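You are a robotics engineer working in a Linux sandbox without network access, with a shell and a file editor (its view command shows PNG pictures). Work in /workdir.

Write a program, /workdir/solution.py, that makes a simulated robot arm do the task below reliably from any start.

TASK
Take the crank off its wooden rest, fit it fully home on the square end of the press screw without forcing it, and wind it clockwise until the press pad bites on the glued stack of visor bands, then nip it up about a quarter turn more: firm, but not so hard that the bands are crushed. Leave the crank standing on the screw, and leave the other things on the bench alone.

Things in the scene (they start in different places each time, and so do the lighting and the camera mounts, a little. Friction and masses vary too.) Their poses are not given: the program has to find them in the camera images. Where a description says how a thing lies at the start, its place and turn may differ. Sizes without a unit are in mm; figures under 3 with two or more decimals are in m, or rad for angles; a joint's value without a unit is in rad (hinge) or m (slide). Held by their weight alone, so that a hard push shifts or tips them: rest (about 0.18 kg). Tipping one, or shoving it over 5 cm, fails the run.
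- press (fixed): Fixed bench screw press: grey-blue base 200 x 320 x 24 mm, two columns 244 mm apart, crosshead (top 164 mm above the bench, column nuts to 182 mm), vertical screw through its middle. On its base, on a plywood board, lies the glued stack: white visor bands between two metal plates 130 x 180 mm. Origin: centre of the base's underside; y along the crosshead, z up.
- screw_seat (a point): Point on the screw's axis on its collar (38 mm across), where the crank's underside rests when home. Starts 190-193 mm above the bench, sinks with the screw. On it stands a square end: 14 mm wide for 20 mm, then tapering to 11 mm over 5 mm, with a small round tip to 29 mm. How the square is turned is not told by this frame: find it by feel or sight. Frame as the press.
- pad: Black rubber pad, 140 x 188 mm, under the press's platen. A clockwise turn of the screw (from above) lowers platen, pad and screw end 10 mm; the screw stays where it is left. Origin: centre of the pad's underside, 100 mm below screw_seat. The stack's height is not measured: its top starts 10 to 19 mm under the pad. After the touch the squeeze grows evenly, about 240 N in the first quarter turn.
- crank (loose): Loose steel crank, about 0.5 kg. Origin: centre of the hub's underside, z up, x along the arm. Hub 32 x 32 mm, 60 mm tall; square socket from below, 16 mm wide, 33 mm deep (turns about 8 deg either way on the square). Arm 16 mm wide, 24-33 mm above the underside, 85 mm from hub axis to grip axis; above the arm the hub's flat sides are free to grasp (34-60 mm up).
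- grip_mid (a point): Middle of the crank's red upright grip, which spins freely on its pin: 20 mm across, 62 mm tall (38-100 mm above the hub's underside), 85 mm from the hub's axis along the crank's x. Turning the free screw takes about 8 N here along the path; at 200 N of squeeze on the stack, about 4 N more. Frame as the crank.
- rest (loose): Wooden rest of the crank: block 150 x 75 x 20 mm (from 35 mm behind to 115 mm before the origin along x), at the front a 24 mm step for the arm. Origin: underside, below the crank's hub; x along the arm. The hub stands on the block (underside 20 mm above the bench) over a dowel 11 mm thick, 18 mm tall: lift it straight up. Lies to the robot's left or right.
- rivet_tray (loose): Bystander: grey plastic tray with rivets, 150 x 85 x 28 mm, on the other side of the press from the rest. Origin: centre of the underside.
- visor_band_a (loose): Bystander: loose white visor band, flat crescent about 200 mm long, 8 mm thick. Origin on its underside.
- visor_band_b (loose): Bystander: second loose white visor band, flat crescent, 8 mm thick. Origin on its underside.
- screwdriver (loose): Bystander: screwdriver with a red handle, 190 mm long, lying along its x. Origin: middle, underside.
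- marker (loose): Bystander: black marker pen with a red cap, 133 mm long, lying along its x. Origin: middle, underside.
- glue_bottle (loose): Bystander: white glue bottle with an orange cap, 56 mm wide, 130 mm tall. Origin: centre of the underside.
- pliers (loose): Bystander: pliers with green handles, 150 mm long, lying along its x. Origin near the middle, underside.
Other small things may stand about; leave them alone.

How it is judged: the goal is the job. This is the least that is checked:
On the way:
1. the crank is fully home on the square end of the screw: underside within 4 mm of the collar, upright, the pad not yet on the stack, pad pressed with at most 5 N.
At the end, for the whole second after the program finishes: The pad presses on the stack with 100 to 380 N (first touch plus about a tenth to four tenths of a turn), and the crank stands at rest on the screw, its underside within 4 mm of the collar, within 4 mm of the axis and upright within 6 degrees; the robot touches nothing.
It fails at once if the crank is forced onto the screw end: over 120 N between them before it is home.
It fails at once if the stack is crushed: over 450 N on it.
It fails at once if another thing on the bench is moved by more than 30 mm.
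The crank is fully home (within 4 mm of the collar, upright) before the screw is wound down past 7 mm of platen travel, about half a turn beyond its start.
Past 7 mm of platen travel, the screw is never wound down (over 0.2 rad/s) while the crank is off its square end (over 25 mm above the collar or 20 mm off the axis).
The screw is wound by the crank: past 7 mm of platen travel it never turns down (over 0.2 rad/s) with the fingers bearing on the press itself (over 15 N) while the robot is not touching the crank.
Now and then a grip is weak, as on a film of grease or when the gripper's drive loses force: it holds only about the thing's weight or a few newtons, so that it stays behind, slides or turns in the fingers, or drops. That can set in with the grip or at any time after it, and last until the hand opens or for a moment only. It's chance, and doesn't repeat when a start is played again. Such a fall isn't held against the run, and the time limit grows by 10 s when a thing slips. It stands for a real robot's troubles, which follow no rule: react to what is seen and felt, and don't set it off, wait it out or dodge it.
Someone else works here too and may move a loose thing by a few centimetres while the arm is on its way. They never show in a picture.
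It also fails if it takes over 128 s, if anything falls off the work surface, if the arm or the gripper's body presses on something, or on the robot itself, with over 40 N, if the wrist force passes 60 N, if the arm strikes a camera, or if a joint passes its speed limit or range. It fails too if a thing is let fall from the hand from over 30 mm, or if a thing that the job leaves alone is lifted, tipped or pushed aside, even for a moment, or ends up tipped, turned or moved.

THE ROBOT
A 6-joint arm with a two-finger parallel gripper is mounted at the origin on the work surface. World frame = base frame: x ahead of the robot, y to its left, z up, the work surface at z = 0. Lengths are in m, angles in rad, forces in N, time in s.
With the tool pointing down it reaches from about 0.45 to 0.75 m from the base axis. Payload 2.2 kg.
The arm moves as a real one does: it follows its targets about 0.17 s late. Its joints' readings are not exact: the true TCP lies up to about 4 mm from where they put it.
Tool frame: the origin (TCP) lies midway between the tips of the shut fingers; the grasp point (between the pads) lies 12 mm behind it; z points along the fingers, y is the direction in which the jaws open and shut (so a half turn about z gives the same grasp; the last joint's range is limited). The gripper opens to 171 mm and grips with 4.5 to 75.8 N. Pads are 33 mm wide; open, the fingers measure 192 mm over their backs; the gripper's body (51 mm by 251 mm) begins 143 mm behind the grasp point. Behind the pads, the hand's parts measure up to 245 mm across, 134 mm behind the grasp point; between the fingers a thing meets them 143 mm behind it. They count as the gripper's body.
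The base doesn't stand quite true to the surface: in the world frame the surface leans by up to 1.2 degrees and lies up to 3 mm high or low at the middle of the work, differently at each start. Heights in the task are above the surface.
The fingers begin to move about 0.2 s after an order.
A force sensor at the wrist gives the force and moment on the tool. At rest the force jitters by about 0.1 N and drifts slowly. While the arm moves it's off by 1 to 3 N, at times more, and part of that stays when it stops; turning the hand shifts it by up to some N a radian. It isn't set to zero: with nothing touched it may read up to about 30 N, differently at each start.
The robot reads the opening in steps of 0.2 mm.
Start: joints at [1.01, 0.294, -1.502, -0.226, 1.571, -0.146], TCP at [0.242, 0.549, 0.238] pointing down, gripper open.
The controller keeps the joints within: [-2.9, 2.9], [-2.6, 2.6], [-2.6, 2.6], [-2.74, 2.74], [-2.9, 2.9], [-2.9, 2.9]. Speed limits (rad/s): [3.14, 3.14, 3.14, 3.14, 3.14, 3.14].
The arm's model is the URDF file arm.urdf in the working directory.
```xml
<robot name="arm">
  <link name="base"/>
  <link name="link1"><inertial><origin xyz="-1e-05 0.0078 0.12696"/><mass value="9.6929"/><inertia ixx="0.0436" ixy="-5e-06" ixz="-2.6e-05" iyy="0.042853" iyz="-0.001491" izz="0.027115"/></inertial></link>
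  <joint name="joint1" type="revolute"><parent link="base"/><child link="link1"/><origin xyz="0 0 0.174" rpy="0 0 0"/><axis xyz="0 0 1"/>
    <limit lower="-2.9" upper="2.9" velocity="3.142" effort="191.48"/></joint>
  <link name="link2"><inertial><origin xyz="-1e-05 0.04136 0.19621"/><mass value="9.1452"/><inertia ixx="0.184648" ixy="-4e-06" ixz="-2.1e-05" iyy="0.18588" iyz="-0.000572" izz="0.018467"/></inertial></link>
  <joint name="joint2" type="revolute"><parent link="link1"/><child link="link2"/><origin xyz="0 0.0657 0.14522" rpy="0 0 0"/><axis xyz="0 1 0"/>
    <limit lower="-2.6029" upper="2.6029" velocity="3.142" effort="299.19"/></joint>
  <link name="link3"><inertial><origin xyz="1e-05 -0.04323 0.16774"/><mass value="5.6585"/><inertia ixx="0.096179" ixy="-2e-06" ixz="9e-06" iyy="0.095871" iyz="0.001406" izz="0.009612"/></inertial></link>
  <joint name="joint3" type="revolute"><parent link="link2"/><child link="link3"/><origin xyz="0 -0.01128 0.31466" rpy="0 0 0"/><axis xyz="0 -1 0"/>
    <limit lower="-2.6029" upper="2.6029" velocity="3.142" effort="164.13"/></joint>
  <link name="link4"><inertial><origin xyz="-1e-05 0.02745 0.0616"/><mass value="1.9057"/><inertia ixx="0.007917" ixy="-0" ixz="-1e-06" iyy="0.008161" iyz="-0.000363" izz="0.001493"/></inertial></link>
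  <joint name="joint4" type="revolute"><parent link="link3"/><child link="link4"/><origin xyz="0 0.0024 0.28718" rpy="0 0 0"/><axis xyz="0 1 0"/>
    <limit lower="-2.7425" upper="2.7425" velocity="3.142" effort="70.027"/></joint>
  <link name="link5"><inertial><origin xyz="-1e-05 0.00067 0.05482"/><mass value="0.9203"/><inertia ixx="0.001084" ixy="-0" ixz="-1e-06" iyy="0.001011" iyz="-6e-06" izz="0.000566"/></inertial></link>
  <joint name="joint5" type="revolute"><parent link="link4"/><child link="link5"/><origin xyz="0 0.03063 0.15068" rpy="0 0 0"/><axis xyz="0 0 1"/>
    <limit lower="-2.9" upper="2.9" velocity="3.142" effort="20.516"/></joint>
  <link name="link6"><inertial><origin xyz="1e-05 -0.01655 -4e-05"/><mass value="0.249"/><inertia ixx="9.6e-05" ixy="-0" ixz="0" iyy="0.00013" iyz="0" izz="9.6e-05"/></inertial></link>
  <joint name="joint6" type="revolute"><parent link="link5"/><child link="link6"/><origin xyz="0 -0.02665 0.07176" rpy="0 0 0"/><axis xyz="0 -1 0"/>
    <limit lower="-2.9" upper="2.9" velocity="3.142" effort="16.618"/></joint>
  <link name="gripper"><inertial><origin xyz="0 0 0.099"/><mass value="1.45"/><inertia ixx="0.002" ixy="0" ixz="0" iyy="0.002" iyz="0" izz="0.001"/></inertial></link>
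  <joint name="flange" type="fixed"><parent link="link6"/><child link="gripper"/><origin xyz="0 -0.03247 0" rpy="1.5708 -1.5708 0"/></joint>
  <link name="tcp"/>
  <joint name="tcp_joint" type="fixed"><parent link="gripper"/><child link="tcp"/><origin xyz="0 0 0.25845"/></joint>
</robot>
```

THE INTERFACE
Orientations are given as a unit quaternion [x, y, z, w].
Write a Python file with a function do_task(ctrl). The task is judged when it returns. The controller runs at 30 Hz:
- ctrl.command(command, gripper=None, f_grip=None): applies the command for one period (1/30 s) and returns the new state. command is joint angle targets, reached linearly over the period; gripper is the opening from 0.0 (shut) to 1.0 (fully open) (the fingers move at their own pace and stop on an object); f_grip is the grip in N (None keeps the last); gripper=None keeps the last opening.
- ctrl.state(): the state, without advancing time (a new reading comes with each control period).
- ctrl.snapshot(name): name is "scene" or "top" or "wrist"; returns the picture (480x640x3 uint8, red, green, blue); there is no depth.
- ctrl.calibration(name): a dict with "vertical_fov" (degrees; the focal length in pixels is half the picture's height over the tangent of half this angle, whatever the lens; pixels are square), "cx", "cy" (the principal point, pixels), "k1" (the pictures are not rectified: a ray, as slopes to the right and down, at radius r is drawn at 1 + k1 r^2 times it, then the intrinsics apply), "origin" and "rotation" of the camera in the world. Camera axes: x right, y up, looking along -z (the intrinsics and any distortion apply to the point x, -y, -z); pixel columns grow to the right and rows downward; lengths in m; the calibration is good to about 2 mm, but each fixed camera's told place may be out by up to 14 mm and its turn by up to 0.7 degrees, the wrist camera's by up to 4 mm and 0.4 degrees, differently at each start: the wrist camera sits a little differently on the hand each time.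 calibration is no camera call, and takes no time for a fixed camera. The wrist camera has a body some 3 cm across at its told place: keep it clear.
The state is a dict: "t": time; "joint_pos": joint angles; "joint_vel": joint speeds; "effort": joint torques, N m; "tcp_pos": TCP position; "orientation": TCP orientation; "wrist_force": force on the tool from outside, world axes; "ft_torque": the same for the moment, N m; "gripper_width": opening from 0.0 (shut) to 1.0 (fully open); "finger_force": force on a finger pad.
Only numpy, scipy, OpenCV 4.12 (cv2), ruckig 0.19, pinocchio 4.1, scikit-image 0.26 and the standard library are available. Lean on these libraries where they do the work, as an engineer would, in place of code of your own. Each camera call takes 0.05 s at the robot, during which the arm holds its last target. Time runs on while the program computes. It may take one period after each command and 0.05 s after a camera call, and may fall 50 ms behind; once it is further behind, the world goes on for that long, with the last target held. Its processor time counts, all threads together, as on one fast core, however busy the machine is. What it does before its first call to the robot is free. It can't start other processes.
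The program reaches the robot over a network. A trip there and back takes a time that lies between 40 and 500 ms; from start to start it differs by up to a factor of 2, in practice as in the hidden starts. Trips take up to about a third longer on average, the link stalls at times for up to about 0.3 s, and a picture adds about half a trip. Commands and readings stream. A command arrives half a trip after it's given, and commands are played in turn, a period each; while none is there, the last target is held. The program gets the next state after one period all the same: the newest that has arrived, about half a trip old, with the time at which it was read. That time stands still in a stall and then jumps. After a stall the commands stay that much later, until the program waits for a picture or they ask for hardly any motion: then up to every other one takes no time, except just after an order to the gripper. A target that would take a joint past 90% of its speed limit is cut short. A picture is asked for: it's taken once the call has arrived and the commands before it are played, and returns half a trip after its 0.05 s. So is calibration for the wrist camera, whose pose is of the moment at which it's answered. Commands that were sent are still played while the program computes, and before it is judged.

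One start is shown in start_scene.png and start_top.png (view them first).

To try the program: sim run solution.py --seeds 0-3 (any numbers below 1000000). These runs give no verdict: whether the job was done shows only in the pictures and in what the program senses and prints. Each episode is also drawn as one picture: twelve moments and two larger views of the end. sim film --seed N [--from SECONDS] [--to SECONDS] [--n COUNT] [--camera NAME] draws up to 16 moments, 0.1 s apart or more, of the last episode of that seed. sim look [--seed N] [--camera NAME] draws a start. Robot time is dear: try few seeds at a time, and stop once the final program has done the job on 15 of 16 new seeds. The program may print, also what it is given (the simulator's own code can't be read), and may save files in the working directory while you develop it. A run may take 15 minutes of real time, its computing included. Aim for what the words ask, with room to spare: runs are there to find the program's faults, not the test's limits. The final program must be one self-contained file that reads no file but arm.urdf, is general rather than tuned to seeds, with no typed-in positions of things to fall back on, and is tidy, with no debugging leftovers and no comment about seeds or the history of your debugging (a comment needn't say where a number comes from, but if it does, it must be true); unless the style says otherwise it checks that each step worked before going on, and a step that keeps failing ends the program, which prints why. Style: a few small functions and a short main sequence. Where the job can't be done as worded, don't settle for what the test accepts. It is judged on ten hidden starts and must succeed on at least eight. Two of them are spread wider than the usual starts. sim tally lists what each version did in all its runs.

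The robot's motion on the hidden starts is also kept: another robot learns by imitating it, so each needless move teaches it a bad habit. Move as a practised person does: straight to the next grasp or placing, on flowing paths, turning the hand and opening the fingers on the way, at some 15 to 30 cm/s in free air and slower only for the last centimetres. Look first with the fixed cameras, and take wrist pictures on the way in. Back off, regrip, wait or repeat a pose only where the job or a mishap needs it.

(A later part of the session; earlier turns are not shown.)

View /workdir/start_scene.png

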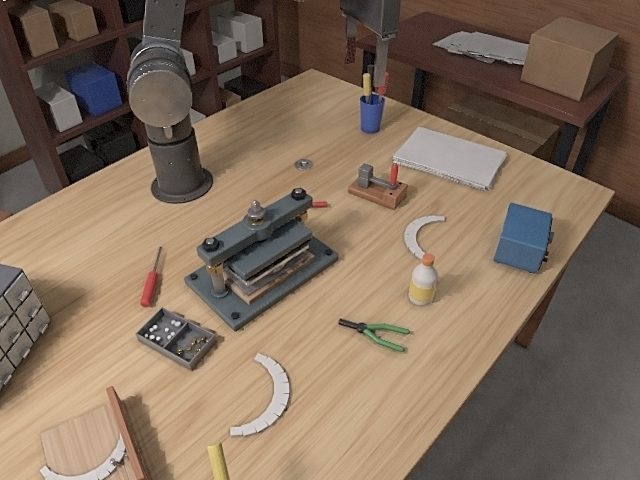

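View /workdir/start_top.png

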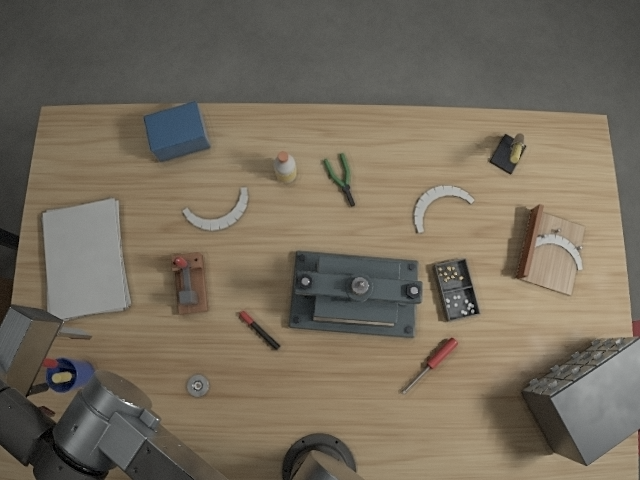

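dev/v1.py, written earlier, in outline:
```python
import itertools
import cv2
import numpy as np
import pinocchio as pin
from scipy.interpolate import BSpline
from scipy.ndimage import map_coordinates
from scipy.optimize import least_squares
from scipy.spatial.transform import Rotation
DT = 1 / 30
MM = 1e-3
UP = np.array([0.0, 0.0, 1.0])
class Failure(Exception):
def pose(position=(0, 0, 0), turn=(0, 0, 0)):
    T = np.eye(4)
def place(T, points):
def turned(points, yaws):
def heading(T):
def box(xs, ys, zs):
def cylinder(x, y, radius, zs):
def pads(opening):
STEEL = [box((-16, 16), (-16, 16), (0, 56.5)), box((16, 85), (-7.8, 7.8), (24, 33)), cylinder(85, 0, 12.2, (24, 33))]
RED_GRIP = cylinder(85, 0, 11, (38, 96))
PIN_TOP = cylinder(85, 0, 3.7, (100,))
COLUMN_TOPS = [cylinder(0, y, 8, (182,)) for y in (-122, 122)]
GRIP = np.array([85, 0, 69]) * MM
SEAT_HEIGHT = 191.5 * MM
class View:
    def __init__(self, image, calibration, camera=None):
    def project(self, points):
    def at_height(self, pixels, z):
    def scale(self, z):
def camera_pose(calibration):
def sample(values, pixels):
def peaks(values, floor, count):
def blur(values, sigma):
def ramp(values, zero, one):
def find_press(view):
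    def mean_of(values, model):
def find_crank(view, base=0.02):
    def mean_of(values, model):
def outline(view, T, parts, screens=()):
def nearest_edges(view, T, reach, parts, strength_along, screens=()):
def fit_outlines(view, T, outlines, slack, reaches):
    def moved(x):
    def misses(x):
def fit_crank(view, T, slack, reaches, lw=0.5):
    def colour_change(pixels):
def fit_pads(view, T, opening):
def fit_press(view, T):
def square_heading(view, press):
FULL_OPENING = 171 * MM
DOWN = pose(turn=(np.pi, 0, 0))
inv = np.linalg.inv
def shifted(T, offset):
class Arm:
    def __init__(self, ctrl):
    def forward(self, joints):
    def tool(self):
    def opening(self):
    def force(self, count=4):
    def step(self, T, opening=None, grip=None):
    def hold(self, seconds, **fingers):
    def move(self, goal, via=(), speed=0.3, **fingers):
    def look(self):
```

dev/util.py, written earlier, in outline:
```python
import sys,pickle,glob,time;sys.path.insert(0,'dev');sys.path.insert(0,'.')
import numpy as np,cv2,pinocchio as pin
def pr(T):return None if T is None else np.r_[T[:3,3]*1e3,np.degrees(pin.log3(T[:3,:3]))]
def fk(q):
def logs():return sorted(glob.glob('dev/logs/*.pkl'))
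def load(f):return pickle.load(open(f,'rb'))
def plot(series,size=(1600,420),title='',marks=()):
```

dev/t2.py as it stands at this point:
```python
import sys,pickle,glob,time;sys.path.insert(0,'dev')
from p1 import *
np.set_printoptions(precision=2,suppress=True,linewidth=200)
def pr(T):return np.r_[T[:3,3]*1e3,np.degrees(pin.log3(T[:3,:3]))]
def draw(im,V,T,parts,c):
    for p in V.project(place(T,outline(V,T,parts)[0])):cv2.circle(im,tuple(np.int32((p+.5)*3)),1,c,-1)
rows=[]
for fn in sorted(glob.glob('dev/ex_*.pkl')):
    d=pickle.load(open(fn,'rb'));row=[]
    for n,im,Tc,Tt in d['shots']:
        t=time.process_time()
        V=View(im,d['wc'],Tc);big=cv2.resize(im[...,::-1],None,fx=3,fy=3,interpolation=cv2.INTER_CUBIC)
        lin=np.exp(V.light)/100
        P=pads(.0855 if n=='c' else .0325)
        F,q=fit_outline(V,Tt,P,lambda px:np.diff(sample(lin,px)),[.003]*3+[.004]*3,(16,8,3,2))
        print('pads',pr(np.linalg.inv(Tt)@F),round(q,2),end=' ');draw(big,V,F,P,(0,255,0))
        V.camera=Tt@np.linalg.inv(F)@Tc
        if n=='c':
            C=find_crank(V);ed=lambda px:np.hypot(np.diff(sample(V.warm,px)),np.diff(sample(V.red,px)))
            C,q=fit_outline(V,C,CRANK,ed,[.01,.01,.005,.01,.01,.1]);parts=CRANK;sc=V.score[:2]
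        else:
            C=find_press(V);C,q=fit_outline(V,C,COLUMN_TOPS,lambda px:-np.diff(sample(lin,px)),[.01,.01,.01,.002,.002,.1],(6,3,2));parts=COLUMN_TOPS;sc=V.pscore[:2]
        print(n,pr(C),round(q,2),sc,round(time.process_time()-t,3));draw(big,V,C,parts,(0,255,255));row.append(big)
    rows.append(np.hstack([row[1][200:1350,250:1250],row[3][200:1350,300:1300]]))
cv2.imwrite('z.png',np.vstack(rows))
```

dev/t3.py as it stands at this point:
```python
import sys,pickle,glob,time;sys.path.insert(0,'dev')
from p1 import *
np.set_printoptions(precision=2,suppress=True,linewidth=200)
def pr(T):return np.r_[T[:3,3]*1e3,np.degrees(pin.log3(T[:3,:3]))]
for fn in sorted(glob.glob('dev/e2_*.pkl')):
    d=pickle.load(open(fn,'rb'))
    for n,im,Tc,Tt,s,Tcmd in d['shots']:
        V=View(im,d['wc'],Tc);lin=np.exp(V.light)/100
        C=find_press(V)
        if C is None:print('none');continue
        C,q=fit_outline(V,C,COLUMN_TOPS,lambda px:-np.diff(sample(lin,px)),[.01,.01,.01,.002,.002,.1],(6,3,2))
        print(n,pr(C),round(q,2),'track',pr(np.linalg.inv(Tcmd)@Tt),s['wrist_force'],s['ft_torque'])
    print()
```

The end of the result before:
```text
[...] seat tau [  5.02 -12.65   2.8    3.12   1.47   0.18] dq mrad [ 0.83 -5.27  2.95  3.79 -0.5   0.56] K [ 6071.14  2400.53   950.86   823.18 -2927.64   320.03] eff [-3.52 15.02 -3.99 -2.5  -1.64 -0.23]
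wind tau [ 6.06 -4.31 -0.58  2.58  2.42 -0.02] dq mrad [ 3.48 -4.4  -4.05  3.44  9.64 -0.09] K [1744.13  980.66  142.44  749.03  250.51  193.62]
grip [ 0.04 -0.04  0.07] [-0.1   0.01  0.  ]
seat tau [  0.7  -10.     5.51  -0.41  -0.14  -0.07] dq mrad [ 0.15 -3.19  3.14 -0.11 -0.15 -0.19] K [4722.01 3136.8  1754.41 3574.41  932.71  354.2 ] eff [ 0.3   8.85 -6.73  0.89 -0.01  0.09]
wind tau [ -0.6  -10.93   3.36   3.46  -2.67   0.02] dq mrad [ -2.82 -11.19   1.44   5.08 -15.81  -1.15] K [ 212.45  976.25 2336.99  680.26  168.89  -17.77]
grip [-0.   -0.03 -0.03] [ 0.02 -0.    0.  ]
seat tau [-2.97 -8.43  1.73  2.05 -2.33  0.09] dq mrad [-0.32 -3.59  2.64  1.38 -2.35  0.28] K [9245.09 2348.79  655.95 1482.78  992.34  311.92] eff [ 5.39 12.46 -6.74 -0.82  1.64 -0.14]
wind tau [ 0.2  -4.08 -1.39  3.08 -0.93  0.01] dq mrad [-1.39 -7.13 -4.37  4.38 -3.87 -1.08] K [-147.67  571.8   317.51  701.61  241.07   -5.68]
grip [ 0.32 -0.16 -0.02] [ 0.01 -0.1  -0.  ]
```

```bash
cd /workdir; cat > dev/reach.py <<'E'
import sys;sys.path.insert(0,'dev')
import v1,numpy as np
def do_task(ctrl):
    p=v1.find_press(v1.View(ctrl.snapshot('top'),ctrl.calibration('top')))[:2,3];print(p,np.hypot(*p))
E
for s in 46 61 63; do sim run dev/reach.py --seeds $s-$s | sed -n 4p; done
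cat > dev/t12.py <<'E'
from util import *
from v1 import *
ims=[]
for fn in logs():
    d=load(fn);mk={n:(i,k) for n,i,k in d['marks']}
    if 'held' not in mk:continue
    cal=d['cal']['wrist'];M=inv(fk(d['steps'][0][3]['joint_pos']))@camera_pose(cal);sh=[s for s in d['shots'] if s[0]=='wrist']
    T=fk(sh[0][2]['joint_pos']);V=View(sh[0][1],cal,T@M);F,q=fit_pads(V,T,sh[0][2]['gripper_width']*.171);M=inv(F)@V.camera
    V=View(sh[1][1],cal,fk(sh[1][2]['joint_pos'])@M);P=mk['held'][1]['press'];a=square_heading(V,P)
    g=np.arange(-22,22,.11)*MM;X,Y=np.meshgrid(-g,-g,indexing='ij')
    px=V.project(np.stack([X,Y,0*X],-1)+P[:3,3]+(SEAT_HEIGHT+.022)*UP).astype(np.float32)
    im=cv2.remap(sh[1][1][...,::-1].copy(),px[...,0],px[...,1],cv2.INTER_CUBIC);im=np.clip((im-50.)*1.7,0,255).astype(np.uint8)
    for k in range(4):
        c,s=np.cos(a+k*np.pi/2),np.sin(a+k*np.pi/2);p=[np.array([7*c-t*s,7*s+t*c]) for t in(11,18)]
        cv2.line(im,*[tuple(np.int32(200-v[::-1]/.11)) for v in p],(0,255,0))
    ims.append(np.vstack([im,plot([(np.arange(60)*1.5,V.sq)],(400,250),'%.1f'%np.degrees(a))]))
cv2.imwrite('z.png',np.hstack(ims))
E
python dev/t12.py
```

View /workdir/z.png

```text
    [ 0.66916279 -0.1101557 ] 0.6781689483702175
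    [0.68300903 0.05779497] 0.6854499256851005
    [ 0.66762027 -0.12224732] 0.678720293785516
```

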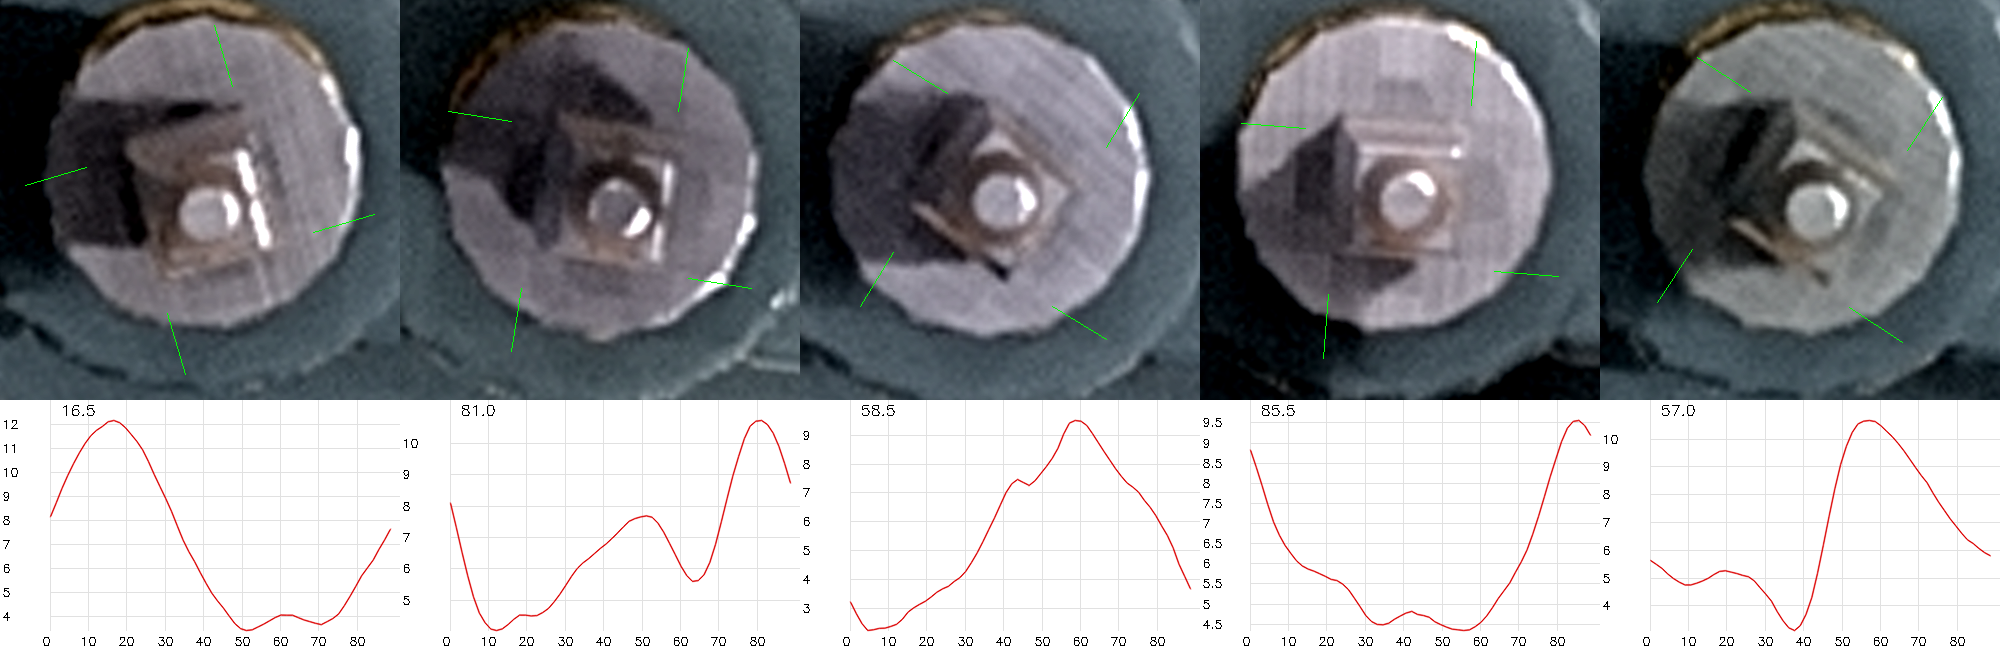

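```bash
cd /workdir; cat > dev/t13.py <<'E'
from util import *
from v1 import *
def views():
    for fn in sorted(glob.glob('dev/ex_*.pkl'))+sorted(glob.glob('dev/e2_*.pkl')):
        d=load(fn)
        for sh in d['shots']:
            if sh[0]=='p':yield fn[-8:],View(sh[1],d['wc'],sh[2])
    for fn in logs():
        d=load(fn);cal=d['cal']['wrist'];M=inv(fk(d['steps'][0][3]['joint_pos']))@camera_pose(cal);sh=[s for s in d['shots'] if s[0]=='wrist']
        if len(sh)>1 and sh[1][2]['finger_force']>5:yield fn[-8:],View(sh[1][1],cal,fk(sh[1][2]['joint_pos'])@M)
def radon(view,press,R,eps,inner,z):
    yaws=np.radians(np.arange(0,180,1.5));g=np.arange(-R,R+.1,.4)
    pts=box(g,g,(z,));rad=np.hypot(pts[:,0],pts[:,1]).reshape(len(g),-1)/MM
    patch=sample(view.light,view.project(turned(pts,yaws)+press[:3,3]+SEAT_HEIGHT*UP)).reshape(len(yaws),len(g),-1)
    a,b=np.gradient(patch,axis=(1,2));n=a/(np.hypot(a,b)+eps)*((rad>inner)&(rad<R))
    return (n.sum(2)**2).sum(1).reshape(2,-1).sum(0)
ims=[]
for n,V in views():
    P,q=fit_press(V,find_press(V));a=square_heading(V,P);t=time.process_time()
    r=[radon(V,P,*c) for c in((10,.02,4.5,22),(12,.02,4.5,22),(12,.005,4.5,22),(12,.1,4.5,22),(14,.01,4.5,20))]
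    print(n,round(np.degrees(a),1),[(float(x.argmax()*1.5),round(float(x.max()/np.median(x)),1)) for x in r],round(time.process_time()-t,2))
E
python dev/t13.py
```

```text
9603.pkl 39.0 [(43.5, 1.8), (42.0, 1.5), (42.0, 1.6), (36.0, 1.5), (42.0, 1.3)] 0.34
9603.pkl 51.0 [(42.0, 2.0), (40.5, 1.4), (40.5, 1.3), (40.5, 1.5), (42.0, 1.5)] 0.31
9603.pkl 39.0 [(42.0, 1.4), (42.0, 1.4), (42.0, 1.6), (43.5, 1.4), (43.5, 1.5)] 0.3
0932.pkl 73.5 [(72.0, 1.7), (72.0, 1.4), (70.5, 1.4), (72.0, 1.5), (69.0, 1.3)] 0.31
0932.pkl 76.5 [(75.0, 1.7), (73.5, 1.6), (72.0, 1.6), (73.5, 1.5), (72.0, 1.5)] 0.3
0932.pkl 73.5 [(72.0, 2.2), (70.5, 1.6), (70.5, 1.6), (72.0, 1.5), (69.0, 1.5)] 0.3
9671.pkl 13.5 [(16.5, 2.1), (18.0, 1.8), (19.5, 1.8), (18.0, 2.0), (19.5, 1.7)] 0.3
9671.pkl 16.5 [(16.5, 2.5), (18.0, 2.2), (18.0, 2.1), (16.5, 2.3), (18.0, 2.0)] 0.34
9671.pkl 13.5 [(16.5, 1.8), (18.0, 1.7), (18.0, 1.7), (18.0, 1.8), (18.0, 1.8)] 0.31
9671.pkl 13.5 [(10.5, 1.7), (18.0, 1.4), (22.5, 1.4), (16.5, 1.5), (21.0, 1.5)] 0.32
9671.pkl 10.5 [(16.5, 2.0), (18.0, 1.7), (18.0, 1.7), (18.0, 1.9), (18.0, 1.7)] 0.32
9671.pkl 16.5 [(16.5, 2.4), (18.0, 2.2), (18.0, 2.1), (16.5, 2.4), (18.0, 2.0)] 0.31
9671.pkl 15.0 [(16.5, 2.6), (18.0, 2.3), (19.5, 2.3), (18.0, 2.4), (19.5, 2.1)] 0.31
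9671.pkl 12.0 [(9.0, 1.8), (7.5, 1.6), (7.5, 1.5), (7.5, 1.7), (7.5, 1.5)] 0.32
9671.pkl 13.5 [(15.0, 1.9), (16.5, 1.4), (16.5, 1.3), (15.0, 1.6), (16.5, 1.3)] 0.32
9671.pkl 15.0 [(7.5, 2.0), (4.5, 1.5), (4.5, 1.5), (4.5, 1.5), (3.0, 1.3)] 0.31
0926.pkl 51.0 [(55.5, 1.7), (52.5, 1.5), (52.5, 1.6), (54.0, 1.3), (49.5, 1.4)] 0.32
0926.pkl 55.5 [(57.0, 1.6), (58.5, 1.4), (52.5, 1.5), (60.0, 1.3), (61.5, 1.4)] 0.32
0926.pkl 49.5 [(49.5, 1.6), (49.5, 1.4), (48.0, 1.4), (49.5, 1.3), (48.0, 1.3)] 0.32
0926.pkl 49.5 [(49.5, 1.7), (48.0, 1.4), (48.0, 1.5), (48.0, 1.3), (48.0, 1.4)] 0.34
0926.pkl 43.5 [(46.5, 1.4), (52.5, 1.3), (52.5, 1.4), (81.0, 1.2), (51.0, 1.3)] 0.31
0926.pkl 55.5 [(63.0, 1.3), (49.5, 1.1), (49.5, 1.2), (81.0, 1.1), (48.0, 1.1)] 0.31
0926.pkl 52.5 [(54.0, 1.7), (55.5, 1.4), (54.0, 1.5), (57.0, 1.3), (54.0, 1.3)] 0.32
0926.pkl 48.0 [(49.5, 1.3), (49.5, 1.2), (49.5, 1.3), (49.5, 1.2), (49.5, 1.3)] 0.31
0926.pkl 51.0 [(52.5, 1.4), (52.5, 1.2), (51.0, 1.2), (52.5, 1.2), (51.0, 1.2)] 0.32
0926.pkl 52.5 [(52.5, 1.8), (51.0, 1.5), (51.0, 1.5), (51.0, 1.4), (51.0, 1.3)] 0.31
8376.pkl 57.0 [(58.5, 1.9), (58.5, 1.6), (58.5, 1.6), (60.0, 1.6), (58.5, 1.4)] 0.31
8919.pkl 18.0 [(18.0, 2.6), (16.5, 2.6), (18.0, 2.6), (16.5, 2.6), (15.0, 2.4)] 0.31
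4566.pkl 15.0 [(16.5, 2.4), (15.0, 2.5), (15.0, 2.4), (15.0, 2.6), (15.0, 2.2)] 0.31
8661.pkl 81.0 [(79.5, 1.5), (76.5, 1.4), (76.5, 1.3), (78.0, 1.3), (72.0, 1.3)] 0.31
9292.pkl 58.5 [(60.0, 1.9), (58.5, 1.6), (58.5, 1.6), (60.0, 1.7), (58.5, 1.4)] 0.31
2991.pkl 85.5 [(87.0, 1.9), (87.0, 1.7), (87.0, 1.8), (85.5, 1.5), (87.0, 1.4)] 0.32
9192.pkl 57.0 [(55.5, 2.0), (57.0, 1.9), (58.5, 1.9), (55.5, 1.9), (57.0, 1.6)] 0.31
```

```bash
cd /workdir; cat > solution.py <<'E'
"""Fit a crank on a screw press and wind it until the stack is firmly nipped."""
import itertools

import cv2
import numpy as np
import pinocchio as pin
from numpy.linalg import inv, norm
from scipy.interpolate import BSpline
from scipy.ndimage import map_coordinates
from scipy.optimize import least_squares
from scipy.spatial.transform import Rotation

DT = 1 / 30
MM = 1e-3
TURN = 2 * np.pi
UP = np.array([0.0, 0.0, 1.0])


class Failure(Exception):
    """A step that could not be done."""


# ---------------------------------------------------------------- geometry

def pose(position=(0, 0, 0), turn=(0, 0, 0)):
    T = np.eye(4)
    T[:3, :3] = pin.exp3(np.asarray(turn, float))
    T[:3, 3] = position
    return T


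def place(T, points):
    return np.asarray(points) @ T[:3, :3].T + T[:3, 3]


def turned(points, yaws):
    return np.einsum("yij,pj->ypi", Rotation.from_euler("z", yaws).as_matrix(), points)


def raised(T, height):
    return pose(height * UP) @ T


def heading(T):
    return np.arctan2(T[1, 0], T[0, 0])


def tilt(T):
    return np.arccos(min(T[2, 2], 1))


def wrap(angle, period=TURN):
    return (angle + period / 2) % period - period / 2


def ramp(values, zero, one):
    return np.clip((values - zero) / (one - zero), 0, 1)


def box(xs, ys, zs):
    return np.array(list(itertools.product(xs, ys, zs))) * MM


def cylinder(x, y, radius, zs):
    angles = np.linspace(0, TURN, 20, endpoint=False)
    return np.array([[x + radius * np.cos(a), y + radius * np.sin(a), z] for a in angles for z in zs]) * MM


# Shapes in mm, as their outlines show in the wrist camera.
STEEL = [box((-16, 16), (-16, 16), (0, 56.5)), box((16, 85), (-7.8, 7.8), (24, 33)), cylinder(85, 0, 12.2, (24, 33))]
RED_GRIP = cylinder(85, 0, 11, (38, 96))
PIN_TOP = cylinder(85, 0, 3.7, (100,))
COLUMN_TOPS = [cylinder(0, y, 8, (182,)) for y in (-122, 122)]


def pads(opening):
    half = opening / MM / 2
    return [box((-14.7, 15.9), ys, (-83.5, -2.1)) for ys in ((-half - 3, -half - 0.9), (half - 0.3, half + 2.7))]


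CRANK_RADIUS = 85 * MM
SEAT_HEIGHT = 191.5 * MM
LEAD = 10 * MM / TURN
DOWN = pose(turn=(np.pi, 0, 0))
ON_HUB = pose([0, 0, 34 * MM]) @ DOWN
ON_GRIP = pose([CRANK_RADIUS, 0, 52 * MM])


# ------------------------------------------------------------------ vision

class View:
    """A picture, its camera, and colour maps that hardly depend on the lighting."""

    def __init__(self, image, calibration, camera=None):
        self.camera = camera_pose(calibration) if camera is None else camera
        self.focal = image.shape[0] / 2 / np.tan(np.radians(calibration["vertical_fov"]) / 2)
        self.centre = np.array([calibration["cx"], calibration["cy"]])
        self.k1 = calibration["k1"]
        red, green, blue = cv2.split(cv2.log(blur(image.astype(np.float32), 0.7) + 4))
        self.light, self.red, self.warm = (red + green + blue) / 3, red - green, red - blue
        self.bright = np.exp(self.light - self.light.mean())

    def project(self, points):
        local = (points - self.camera[:3, 3]) @ self.camera[:3, :3]
        slope = local[..., :2] * [1, -1] / -local[..., 2:]
        return slope * (1 + self.k1 * (slope ** 2).sum(-1, keepdims=True)) * self.focal + self.centre

    def at_height(self, pixels, z):
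        slope = drawn = (pixels - self.centre) / self.focal
        for _ in range(6):
            slope = drawn / (1 + self.k1 * (slope ** 2).sum(-1, keepdims=True))
        rays = np.insert(slope * [1, -1], 2, -1, axis=-1) @ self.camera[:3, :3].T
        return self.camera[:3, 3] + rays * (z - self.camera[2, 3]) / rays[..., 2:]

    def scale(self, z):
        """Pixels per metre at height z, in the middle of the picture."""
        return self.focal * self.camera[2, 2] / (self.camera[2, 3] - z)


def camera_pose(calibration):
    return pose(calibration["origin"], Rotation.from_quat(calibration["rotation"]).as_rotvec())


def blur(values, sigma):
    return cv2.GaussianBlur(values, (0, 0), sigma)


def sample(values, pixels):
    return map_coordinates(values, [pixels[..., 1], pixels[..., 0]], order=1, mode="nearest")


def peaks(values, floor, count):
    """Pixels of the highest local maxima."""
    rows, cols = np.nonzero((values == cv2.dilate(values, np.ones((7, 7)))) & (values > floor))
    return np.c_[cols, rows][np.argsort(-values[rows, cols])[:count]].astype(float)


def find_press(view):
    """Rough pose of the press: two bright column tops in dark nuts, a grey-blue crosshead and a steel collar."""
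    radius = 8 * MM * view.scale(0.182)
    spots = blur(view.light, 0.6 * radius) - blur(view.light, 1.4 * radius)
    points = view.at_height(peaks(spots, 0.04, 250), 0.182)
    span = points[:, None] - points
    i, j = np.nonzero((abs(norm(span, axis=2) - 0.244) < 0.014) & (span[..., 1] > 0))
    if len(i) == 0:
        return None
    origins, yaws = (points[i] + points[j]) / 2 - 0.182 * UP, np.arctan2(-span[i, j, 0], span[i, j, 1])

    def mean_of(values, model):
        return sample(values, view.project(origins[:, None] + turned(model, yaws))).mean(-1)

    crosshead, collar = box((-15, 15), (-90, -70, 70, 90), (164,)), cylinder(0, 0, 13, (192,))
    score = mean_of(ramp(view.red, 0.04, -0.04), crosshead)
    score *= ramp(mean_of(view.red, collar) - mean_of(view.red, crosshead), -0.02, 0.08)
    for y in (-122, 122):
        contrast = mean_of(view.light, cylinder(0, y, 4, (182,))) - mean_of(view.light, cylinder(0, y, 13, (180,)))
        score *= np.sqrt(ramp(contrast, 0, 1))
    best = score.argmax()
    return pose(origins[best], yaws[best] * UP) if score[best] > 0.12 else None


def find_crank(view):
    """Rough pose of the crank on its rest: a red grip with a grey arm and hub beside it, on brown wood."""
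    red = blur(view.red, 5 * MM * view.scale(0.02))
    pixels = peaks(red, 0.25, 30)
    if len(pixels) == 0:
        return None
    grip = np.array([CRANK_RADIUS, 0, 0.08])
    grips, yaws = view.at_height(pixels, 0.1), np.radians(np.arange(0, 360, 3))

    def mean_of(values, model):
        return sample(values, view.project(grips[:, None, None] + turned(model - grip, yaws))).mean(-1)

    grey = ramp(view.warm, 0.32, 0.12) * (view.red > -0.07)
    wood = np.r_[box((35, 45, 55), (-22, 22), (0,)), box((-10, 10, 90), (-32, 32), (0,))]
    score = mean_of(grey, box((25, 40, 55), (-3, 3), (33,))) * mean_of(grey, box((-11, 0, 11), (-11, 0, 11), (60,)))
    score *= (0.3 + 0.7 * mean_of(ramp(view.red, 0.1, 0.22), wood)) * ramp(sample(red, pixels), 0.1, 0.35)[:, None]
    g, y = np.unravel_index(score.argmax(), score.shape)
    return pose(grips[g], yaws[y] * UP) @ pose(-grip) if score[g, y] > 0.3 else None


def outline(view, T, parts, screens):
    """Points on the silhouette of convex parts placed at T, and its outward normals in the picture."""
    points, normals = [], []
    for part in parts:
        pixels = view.project(place(T, part))
        hull = cv2.convexHull(pixels.astype(np.float32), returnPoints=False)[:, 0]
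        for a, b in zip(hull, np.roll(hull, -1)):
            edge = pixels[b] - pixels[a]
            count = int(norm(edge) / 4) + 1
            points += [part[a] + (part[b] - part[a]) * (k + 0.5) / count for k in range(count)]
            normals += [np.array([edge[1], -edge[0]]) / norm(edge)] * count
    covered = np.zeros(view.light.shape, np.uint8)
    for part in [*parts, *screens]:
        cv2.fillConvexPoly(covered, cv2.convexHull(np.int32(view.project(place(T, part)) * 16)), 1, shift=4)
    points, normals = np.array(points), np.array(normals)
    free = sample(covered, view.project(place(T, points)) + 3 * normals) == 0
    return points[free], normals[free]


def nearest_edges(view, T, reach, parts, strength_along, screens=()):
    """Outline points, their normals, the strongest edge within reach of each, and whether there is one."""
    points, normals = outline(view, T, parts, screens)
    pixels = view.project(place(T, points))
    offsets = np.arange(-reach, reach + 0.1, 0.5)
    strength = strength_along(pixels[:, None] + np.r_[offsets - 0.25, reach + 0.25][:, None] * normals[:, None])
    best = offsets[(strength * np.exp(-0.5 * (offsets / reach) ** 2)).argmax(1)]
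    weight = np.clip(strength, 1e-6, None) ** 2 * (abs(offsets - best[:, None]) <= 1.5)
    return points, normals, pixels + normals * (weight @ offsets / weight.sum(1))[:, None], strength.max(1) > 0.01


def fit_outlines(view, T, outlines, slack, reaches):
    """Move a model onto the picture's edges; return its pose and the share of its outline that matches.

    slack is how far the pose may well be out, in the model's frame: three lengths in mm, three angles in degrees.
    """
    def moved(x):
        return T @ pose(x[:3] * slack[:3] * MM, np.radians(x[3:] * slack[3:]))

    def misses(x):
        return ((view.project(place(moved(x), points)) - targets) * normals).sum(1)

    x = np.zeros(6)
    for reach in reaches:
        found = [nearest_edges(view, moved(x), reach, *each) for each in outlines]
        points, normals, targets, clear = map(np.concatenate, zip(*found))
        spread = max(reach / 4, 0.6)
        x = least_squares(lambda x: np.r_[clear * np.arcsinh(misses(x) / spread) / 2, x], x, method="lm", ftol=1e-4).x
    return moved(x), np.mean(clear & (abs(misses(x)) < 1.2))


def fit_crank(view, rough, slack):
    def colour_change(pixels):
        return norm([np.diff(sample(values, pixels)) for values in (view.red, view.warm, view.light / 2)], axis=0)

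    outlines = [(STEEL, colour_change, [RED_GRIP]), ([PIN_TOP], lambda pixels: np.diff(sample(view.red, pixels)))]
    return fit_outlines(view, rough, outlines, slack, (16, 8, 4, 2))


def fit_press(view, rough):
    outlines = [(COLUMN_TOPS, lambda pixels: -np.diff(sample(view.bright, pixels)))]
    return fit_outlines(view, rough, outlines, (10, 10, 10, 0.1, 0.1, 5), (6, 3, 2))


def fit_pads(view, tool, opening):
    outlines = [(pads(opening), lambda pixels: np.diff(sample(view.bright, pixels)))]
    return fit_outlines(view, tool, outlines, (3, 3, 3, 0.12, 0.12, 0.12), (16, 8, 3, 2))


def square_heading(view, press):
    """Heading of the screw's square end, modulo a quarter turn, from the straight edges of its shoulders."""
    yaws = np.radians(np.arange(0, 360, 1.5))
    score = np.zeros(len(yaws))
    for half, z in ((7, 20), (5.5, 25)):
        lines = [turned(box((half + out,), np.linspace(-0.8, 0.8, 9) * half, (z,)), yaws)
                 for out in np.arange(-1, 1.1, 0.25)]
        profile = sample(view.light, view.project(np.array(lines) + press[:3, 3] + SEAT_HEIGHT * UP))
        steps = profile[2:] - profile[:-2]
        score += np.sqrt(np.maximum(abs(steps.mean(-1)) - 0.5 * steps.std(-1), 0).max(0))
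    score = score.reshape(4, -1).sum(0)
    return yaws[sum(np.roll(score, k) for k in range(-3, 4)).argmax()]


# --------------------------------------------------------------------- arm

class Arm:
    """Cartesian control of the tool, with its fingers, force sensor and camera."""

    FULL_OPENING = 171 * MM

    def __init__(self, ctrl):
        self.model = pin.buildModelFromUrdf("arm.urdf")
        self.data = self.model.createData()
        self.frame = self.model.getFrameId("tcp")
        self.ctrl = ctrl
        self.lens = ctrl.calibration("wrist")
        self.state = ctrl.state()
        self.joints = np.array(self.state["joint_pos"])
        self.target = self.tool
        self.mount = inv(self.tool) @ camera_pose(self.lens)
        self.mount_checked = False
        self.wrenches, self.zero = [], np.zeros(6)

    def forward(self, joints):
        pin.framesForwardKinematics(self.model, self.data, joints)
        return self.data.oMf[self.frame].homogeneous.copy()

    @property
    def tool(self):
        return self.forward(np.array(self.state["joint_pos"]))

    @property
    def opening(self):
        return self.state["gripper_width"] * self.FULL_OPENING

    def wrench(self, count=2):
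        return np.mean(self.wrenches[-count:], axis=0) - self.zero

    def tare(self):
        self.zero = np.mean(self.wrenches[-5:], axis=0)

    def solve(self, T, joints):
        """Joint angles near the given ones that put the tool at T."""
        for _ in range(20):
            now = self.forward(joints)
            error = np.r_[T[:3, 3] - now[:3, 3], pin.log3(T[:3, :3] @ now[:3, :3].T)]
            if norm(error) < 1e-6:
                return joints
            J = pin.computeFrameJacobian(self.model, self.data, joints, self.frame, pin.LOCAL_WORLD_ALIGNED)
            joints = joints + np.linalg.solve(J.T @ J + 1e-6 * np.eye(6), J.T @ error)
        raise Failure("the pose is out of reach")

    def step(self, T, opening=None, grip=None):
        self.joints, self.target = self.solve(T, self.joints), T
        width = None if opening is None else opening / self.FULL_OPENING
        self.state = self.ctrl.command(self.joints, gripper=width, f_grip=grip)
        self.wrenches.append(np.r_[self.state["wrist_force"], self.state["ft_torque"]])

    def hold(self, seconds, until=lambda: False, **fingers):
        for _ in range(round(seconds / DT)):
            self.step(self.target, **fingers)
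            if until():
                break

    def move(self, goal, via=(), speed=0.3, ease=0.0, until=lambda: False, **fingers):
        """Flow past the via points to the goal, slowly for the first `ease` metres; False if cut short."""
        start = self.target
        corners = np.array([start[:3, 3], *via, goal[:3, 3]])
        degree = min(len(corners) - 1, 2)
        knots = np.r_[[0] * degree, np.linspace(0, 1, len(corners) - degree + 1), [1] * degree]
        path = BSpline(knots, corners, degree)(np.linspace(0, 1, 300))
        along = np.r_[0, np.cumsum(norm(np.diff(path, axis=0), axis=1) + 1e-9)]
        turn = pin.log3(goal[:3, :3] @ start[:3, :3].T)
        times = np.cumsum([0, ease / 0.03, max((along[-1] - ease) / speed, norm(turn) / 1.2, 0.1)])
        lengths = np.interp(np.arange(0, times[-1] + DT, DT), times, [0, ease, along[-1]])
        pace = np.convolve(np.diff(lengths), np.hanning(16)[1:-1])
        for length in along[-1] * np.cumsum(pace) / pace.sum():
            T = pose(turn=ramp(length, ease, along[-1]) * turn) @ start
            T[:3, 3] = [np.interp(length, along, axis) for axis in path.T]
            self.step(T, **fingers)
            if until():
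                return False
        return True

    def close_on(self, width, grip):
        """Shut the fingers; True if they press firmly on something of that width."""
        def firm():
            return abs(self.opening - width) < 2.5 * MM and self.state["finger_force"] > 0.7 * grip

        self.hold(0.3, opening=0, grip=grip)
        self.hold(1.5, until=lambda: firm() or self.opening < width - 5 * MM)
        return firm()

    def look(self, settle=0.3):
        """A wrist picture from the arm at rest. The first one also corrects the camera's mount by the pads."""
        self.hold(settle)
        image = self.ctrl.snapshot("wrist")
        self.state = self.ctrl.state()
        view = View(image, self.lens, self.tool @ self.mount)
        if not self.mount_checked:
            seen, match = fit_pads(view, self.tool, self.opening)
            if match > 0.6:
                self.mount, self.mount_checked = inv(seen) @ view.camera, True
                view.camera = self.tool @ self.mount
        return view


# -------------------------------------------------------------------- task

def survey(ctrl):
    """Rough poses of the press and the crank from the fixed cameras."""
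    press = crank = None
    for name in ("top", "scene", "top"):
        view = View(ctrl.snapshot(name), ctrl.calibration(name))
        press = find_press(view) if press is None else press
        crank = find_crank(view) if crank is None else crank
        if press is not None and crank is not None:
            return press, crank
    raise Failure("the press or the crank is not in sight")


def go_above(arm, goal, press, **fingers):
    """Come down on the goal from above, over the press if that is in the way."""
    start, end = arm.target[:3, 3], goal[:3, 3]
    in_the_way = norm(np.linspace(start, end, 20)[:, :2] - press[:2, 3], axis=1).min() < 0.22
    height = 0.28 if in_the_way else end[2] + 0.04
    via = [np.r_[(0.75 * start + 0.25 * end)[:2], max(height, start[2])], np.r_[end[:2], height]]
    arm.move(goal, via, **fingers)


def pick(arm, press, crank):
    """Grasp the hub; return the crank's pose in the tool frame, or None if it isn't held."""
    go_above(arm, raised(crank @ ON_HUB, 0.075), press, opening=0.07)
    view = arm.look()
    rough = find_crank(view)
    crank, match = fit_crank(view, rough, (10, 10, 5, 0.6, 0.6, 6))
    note('crank', crank, match)
    grasp = pose(crank[:3, 3], heading(crank) * UP) @ ON_HUB
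    arm.move(grasp, via=[grasp[:3, 3] + 0.06 * UP], speed=0.15, opening=0.056)
    arm.hold(0.2, opening=0, grip=50)
    arm.tare()
    if not arm.close_on(32 * MM, 50):
        return None
    return inv(grasp) @ crank


def carry(arm, press):
    """Ease the crank off its dowel and bring it beside the screw, where the camera sees both."""
    goal = press @ pose([-0.035, 0.04, 0.25]) @ ON_HUB
    start = arm.target[:3, 3]
    way = goal[:3, 3] - start
    clear = start + way * np.clip(1 - 0.27 / norm(way[:2]), 0, 0.4)
    via = [start + 0.09 * UP, np.r_[clear[:2], goal[2, 3] + 0.01]]
    mark('carry')
    return arm.move(goal, via, ease=0.018, until=lambda: arm.opening < 27 * MM)


def aim(arm, held):
    """Return the press's pose, the crank's pose when home on the square, and its pose in the hand."""
    view = arm.look()
    press, match = fit_press(view, find_press(view))
    crank, crank_match = fit_crank(view, arm.tool @ held, (3, 2, 5, 0.3, 1, 0.6))
    note('press', press, match); note('inhand', inv(arm.tool @ held) @ crank, crank_match)
    yaw = heading(press) + wrap(square_heading(view, press) - heading(press), TURN / 4)
    mark('held', press=press, yaw=yaw)
    return press, pose(press[:3, 3] + SEAT_HEIGHT * UP, (yaw + YAW_ERROR) * UP), inv(arm.tool) @ crank


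def fit_on_square(arm, home, held):
    """Lower the socket over the square, yielding sideways and in twist; return the crank's pose if it gets home."""
    def crank():
        return arm.tool @ held

    def height():
        return crank()[2, 3] - home[2, 3]

    arm.move(raised(home, 0.034) @ inv(held), via=[(home @ inv(held))[:3, 3] + 0.058 * UP], speed=0.15)
    arm.hold(1.0, until=lambda: height() < 0.036)
    arm.tare()
    mark('fit')
    target, speed = raised(home, 0.034), 0.0
    for _ in range(round(14 / DT)):
        wrench = arm.wrench()
        if wrench[2] > 4 and height() < 5 * MM:
            seated = pose(np.r_[home[:2, 3], crank()[2, 3]], heading(crank()) * UP)
            target[2, 3] = seated[2, 3] - 0.3 * MM
            arm.step(target @ inv(held), opening=0.05)
            note('seat', inv(home) @ target, 0)
            return seated
        level = target[2, 3] - home[2, 3]
        lowest = height() - 3 * MM if not 6 * MM < height() < 17 * MM else 3 * MM
        wanted = np.clip((level - lowest) / 0.1, -0.003, 0.015)
        if wrench[2] > 3:
            wanted = min(wanted, 0.15 * MM * (8 - wrench[2]))
        speed = min(wanted, speed + 0.06 * DT)
        target[:3, 3] += np.r_[0.12 * MM * wrench[:2], -speed] * DT
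        twist = np.sign(wrench[5]) * 0.2 * ramp(abs(wrench[5]), 0.03, 0.08) * (height() > 15 * MM)
        target = target @ pose(turn=twist * DT * UP)
        arm.step(target @ inv(held))
        if level < -8 * MM:
            break
    return None


def first_touch(angles, forces):
    """The angle at which the handle force began to climb, or None while it is still level."""
    angles, forces = np.array(angles), np.array(forces)
    if len(angles) < 30 or angles[-1] < 0.85 * TURN:
        return None
    knees = angles[-1] - np.arange(0.02, 0.45, 0.005) * TURN
    past = np.maximum(angles - knees[:, None], 0) / TURN
    level = np.c_[np.ones_like(angles), np.cos(angles), np.sin(angles)]
    smoother = np.linalg.solve(level.T @ level + np.diag([0, 20, 20]), level.T)
    climb, rest = past - past @ smoother.T @ level.T, forces - level @ smoother @ forces
    slopes = np.clip(climb @ rest / (climb ** 2).sum(1), 18, 45)
    best = ((rest - slopes[:, None] * climb) ** 2).sum(1).argmin()
    return knees[best] if slopes[best] * past[best, -1] > 2.5 else None


def wind(arm, seat, crank, angles, forces):
    """Take the red grip and wind until a quarter turn past first touch; False if the grip is lost."""
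    angle = 0.0

    def on_screw(angle):
        return seat @ pose(-LEAD * angle * UP, -angle * UP)

    droop = inv(on_screw(angle)) @ crank
    lean = 0.25 * ramp(norm(seat[:2, 3]), 0.63, 0.69)
    hand = pose(turn=heading(arm.target) * UP) @ pose(turn=(0, -lean, 0)) @ DOWN

    def tool_at(angle, share):
        sagging = on_screw(angle) @ pose(share * droop[:3, 3], share * pin.log3(droop[:3, :3])) @ ON_GRIP
        return sagging @ pose(turn=(angle - heading(seat)) * UP) @ hand

    arm.move(tool_at(angle, 1), speed=0.2)
    arm.hold(0.2, opening=0, grip=30)
    arm.hold(0.3)
    arm.tare()
    if not arm.close_on(19.5 * MM, 30):
        return False
    mark('wind', seat=seat, zero=arm.zero[:3])
    first, felt, rate, give, goal = angle, angle, 0.0, np.zeros(3), None
    for tick in itertools.count():
        spoke = arm.tool[:3, 3] - seat[:3, 3]
        felt += wrap(heading(seat) - np.arctan2(spoke[1], spoke[0]) - felt)
        outward, backward, _ = on_screw(felt)[:3, :3].T
        force = arm.wrench(1)[:3]
        across = outward * (force @ outward) + UP * (force[2] - 2)
        if felt > first + 0.5 and (not angles or felt > angles[-1] + 0.002):
            angles.append(felt)
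            forces.append(force @ backward)
        if abs(arm.opening - 19.5 * MM) > 4 * MM:
            return False
        touch = first_touch(angles, forces)
        goal = 2.4 * TURN if touch is None else touch + TURN / 4
        if angle > goal - 0.01 and rate < 0.2:
            break
        wanted = min(1.3, np.sqrt(4 * max(goal - angle, 0)), 1.3 * ramp(angle - felt, 0.95, 0.7),
                     1.3 * max(ramp(norm(across), 35, 18), 0.1))
        rate += np.clip(wanted - rate, -4 * DT, 2 * DT)
        angle += rate * DT
        give += 0.1 * MM * across * DT
        arm.step(pose(give) @ tool_at(angle, ramp(tick * DT, 0.5, 0)))
    arm.hold(1.0, until=lambda: norm(arm.tool[:3, 3] - arm.target[:3, 3]) < 5 * MM)
    print('touch', touch / TURN, 'end', angle / TURN, 'give', give * 1e3)
    mark('wound', touch=touch, end=on_screw(angle), angles=angles, forces=forces)
    return True


def do_task(ctrl):
    arm = Arm(ctrl)
    press, crank = survey(ctrl)
    held = pick(arm, press, crank)
    if held is None or not carry(arm, press):
        print('LOST'); arm.hold(1); arm.look(); return
    press, home, held = aim(arm, held)
    seat = fit_on_square(arm, home, held)
    if seat is None:
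        print('NOT HOME'); arm.look(); return
    view = arm.look(0.6)
    crank, match = fit_crank(view, seat, (2, 2, 2, 2, 3, 3))
    note('released', inv(seat) @ crank, match)
    if not wind(arm, seat, crank, [], []):
        print('WIND LOST'); arm.hold(1); arm.look(); return
    arm.hold(0.35, opening=0.06)
    arm.move(raised(arm.target, 0.065), speed=0.2)
    view = arm.look()
    end = LOG['marks'][-1][2]['end']
    crank, match = fit_crank(view, end, (2, 2, 3, 2, 3, 4))
    note('final', inv(end) @ crank, match)
E
cat >> dev/hook.py <<'E'
def note(n, T, q): print(n, pr(T), round(float(q), 2))
YAW_ERROR = 0
E
cat > dev/go.sh <<'E'
#!/bin/bash
# usage: go.sh seeds [extra python]
cd /workdir; (cat solution.py dev/hook.py; echo "$2") > dev/try.py; sim run dev/try.py --seeds $1 | grep -v drawn
E
chmod +x dev/go.sh; dev/go.sh 6-9
```

```text
seed 6: ran (33.12 s, 0.11 s of it while the program computed)
  peaks (forces smoothed over 0.04 s; joint_speed as a share of its limit): {'wrist_N': 58.92, 'joint_speed': 0.32}
  printed:
    crank [399.16 408.05  24.49  -0.45   0.59 -35.18] 0.97
    press [524.63 -22.48   0.42  -0.     0.    -3.08] 1.0
    inhand [-0.61 -0.86  0.08 -0.01  0.49  0.5 ] 0.94
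    seat [-0.25  0.23 -0.13  0.   -0.   -0.  ] 0.0
    released [ 0.69  0.16  0.07  0.46 -2.19 -1.01] 0.68
    touch 1.479158773916669 end 1.7284345779276884 give [-7.37  0.28 11.21]
    final [-0.75 -1.26 -0.11 -0.48  1.77  4.34] 0.29
    dev/logs/1799218451018.pkl
seed 7: ran (32.26 s, 0.11 s of it while the program computed)
  peaks (forces smoothed over 0.04 s; joint_speed as a share of its limit): {'wrist_N': 23.24, 'joint_speed': 0.39}
  printed:
    crank [ 554.5  -347.41   11.62    0.42   -0.61   51.22] 0.97
    press [600.23  45.84  -0.53   0.     0.    -6.36] 1.0
    inhand [-2.03 -0.1   0.25 -0.59  3.06 -0.18] 0.81
    seat [ 0.28 -0.92  1.22  0.   -0.   -3.36] 0.0
    released [ 0.37 -0.87  0.09  0.79  4.04  0.51] 0.82
    touch 1.3511345693635146 end 1.6020370789214942 give [-0.   -0.17 -2.47]
    final [-1.71  3.55 -4.45 -2.91 -1.5  -4.83] 0.49
    dev/logs/1799218449611.pkl
seed 8: ran (34.15 s, 0.16 s of it while the program computed)
  peaks (forces smoothed over 0.04 s; joint_speed as a share of its limit): {'wrist_N': 39.84, 'joint_speed': 0.35}
  printed:
    crank [382.56 330.87  17.89  -0.79   0.52 -10.31] 0.97
    press [479.6  -30.52  -1.35   0.     0.     6.13] 1.0
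    inhand [-1.29 -0.23 -0.36 -0.1   0.53 -0.08] 0.84
    seat [-0.43  0.54 -1.82  0.    0.   -0.  ] 0.0
    released [-0.04  0.53  0.62 -0.27  0.94 -1.96] 0.82
    touch 1.5037594742022924 end 1.7565825433316082 give [-1.11  1.78  0.09]
    final [-2.07 -1.49 -1.    0.18  2.61  6.01] 0.47
    dev/logs/1799218449413.pkl
seed 9: ran (36.71 s, 0.06 s of it while the program computed)
  peaks (forces smoothed over 0.04 s; joint_speed as a share of its limit): {'wrist_N': 27.9, 'joint_speed': 0.35}
  printed:
    crank [ 466.68 -327.23   19.17   -0.61    0.65  -14.11] 0.89
    press [591.08  26.93  -3.37   0.     0.    -6.78] 1.0
    inhand [-0.32 -0.67  1.77 -0.08  0.16 -0.  ] 0.87
    seat [ 0.12 -0.36 -0.4   0.   -0.   -0.  ] 0.0
    released [-0.07 -0.63  0.36 -0.51  1.15  0.8 ] 0.85
    touch 1.637823954313968 end 1.8887826317674876 give [-1.1   1.8  -0.75]
    final [ 0.03 -0.62 -0.98 -1.45 -0.67 -1.5 ] 0.43
    dev/logs/1799218453184.pkl
4 run
```

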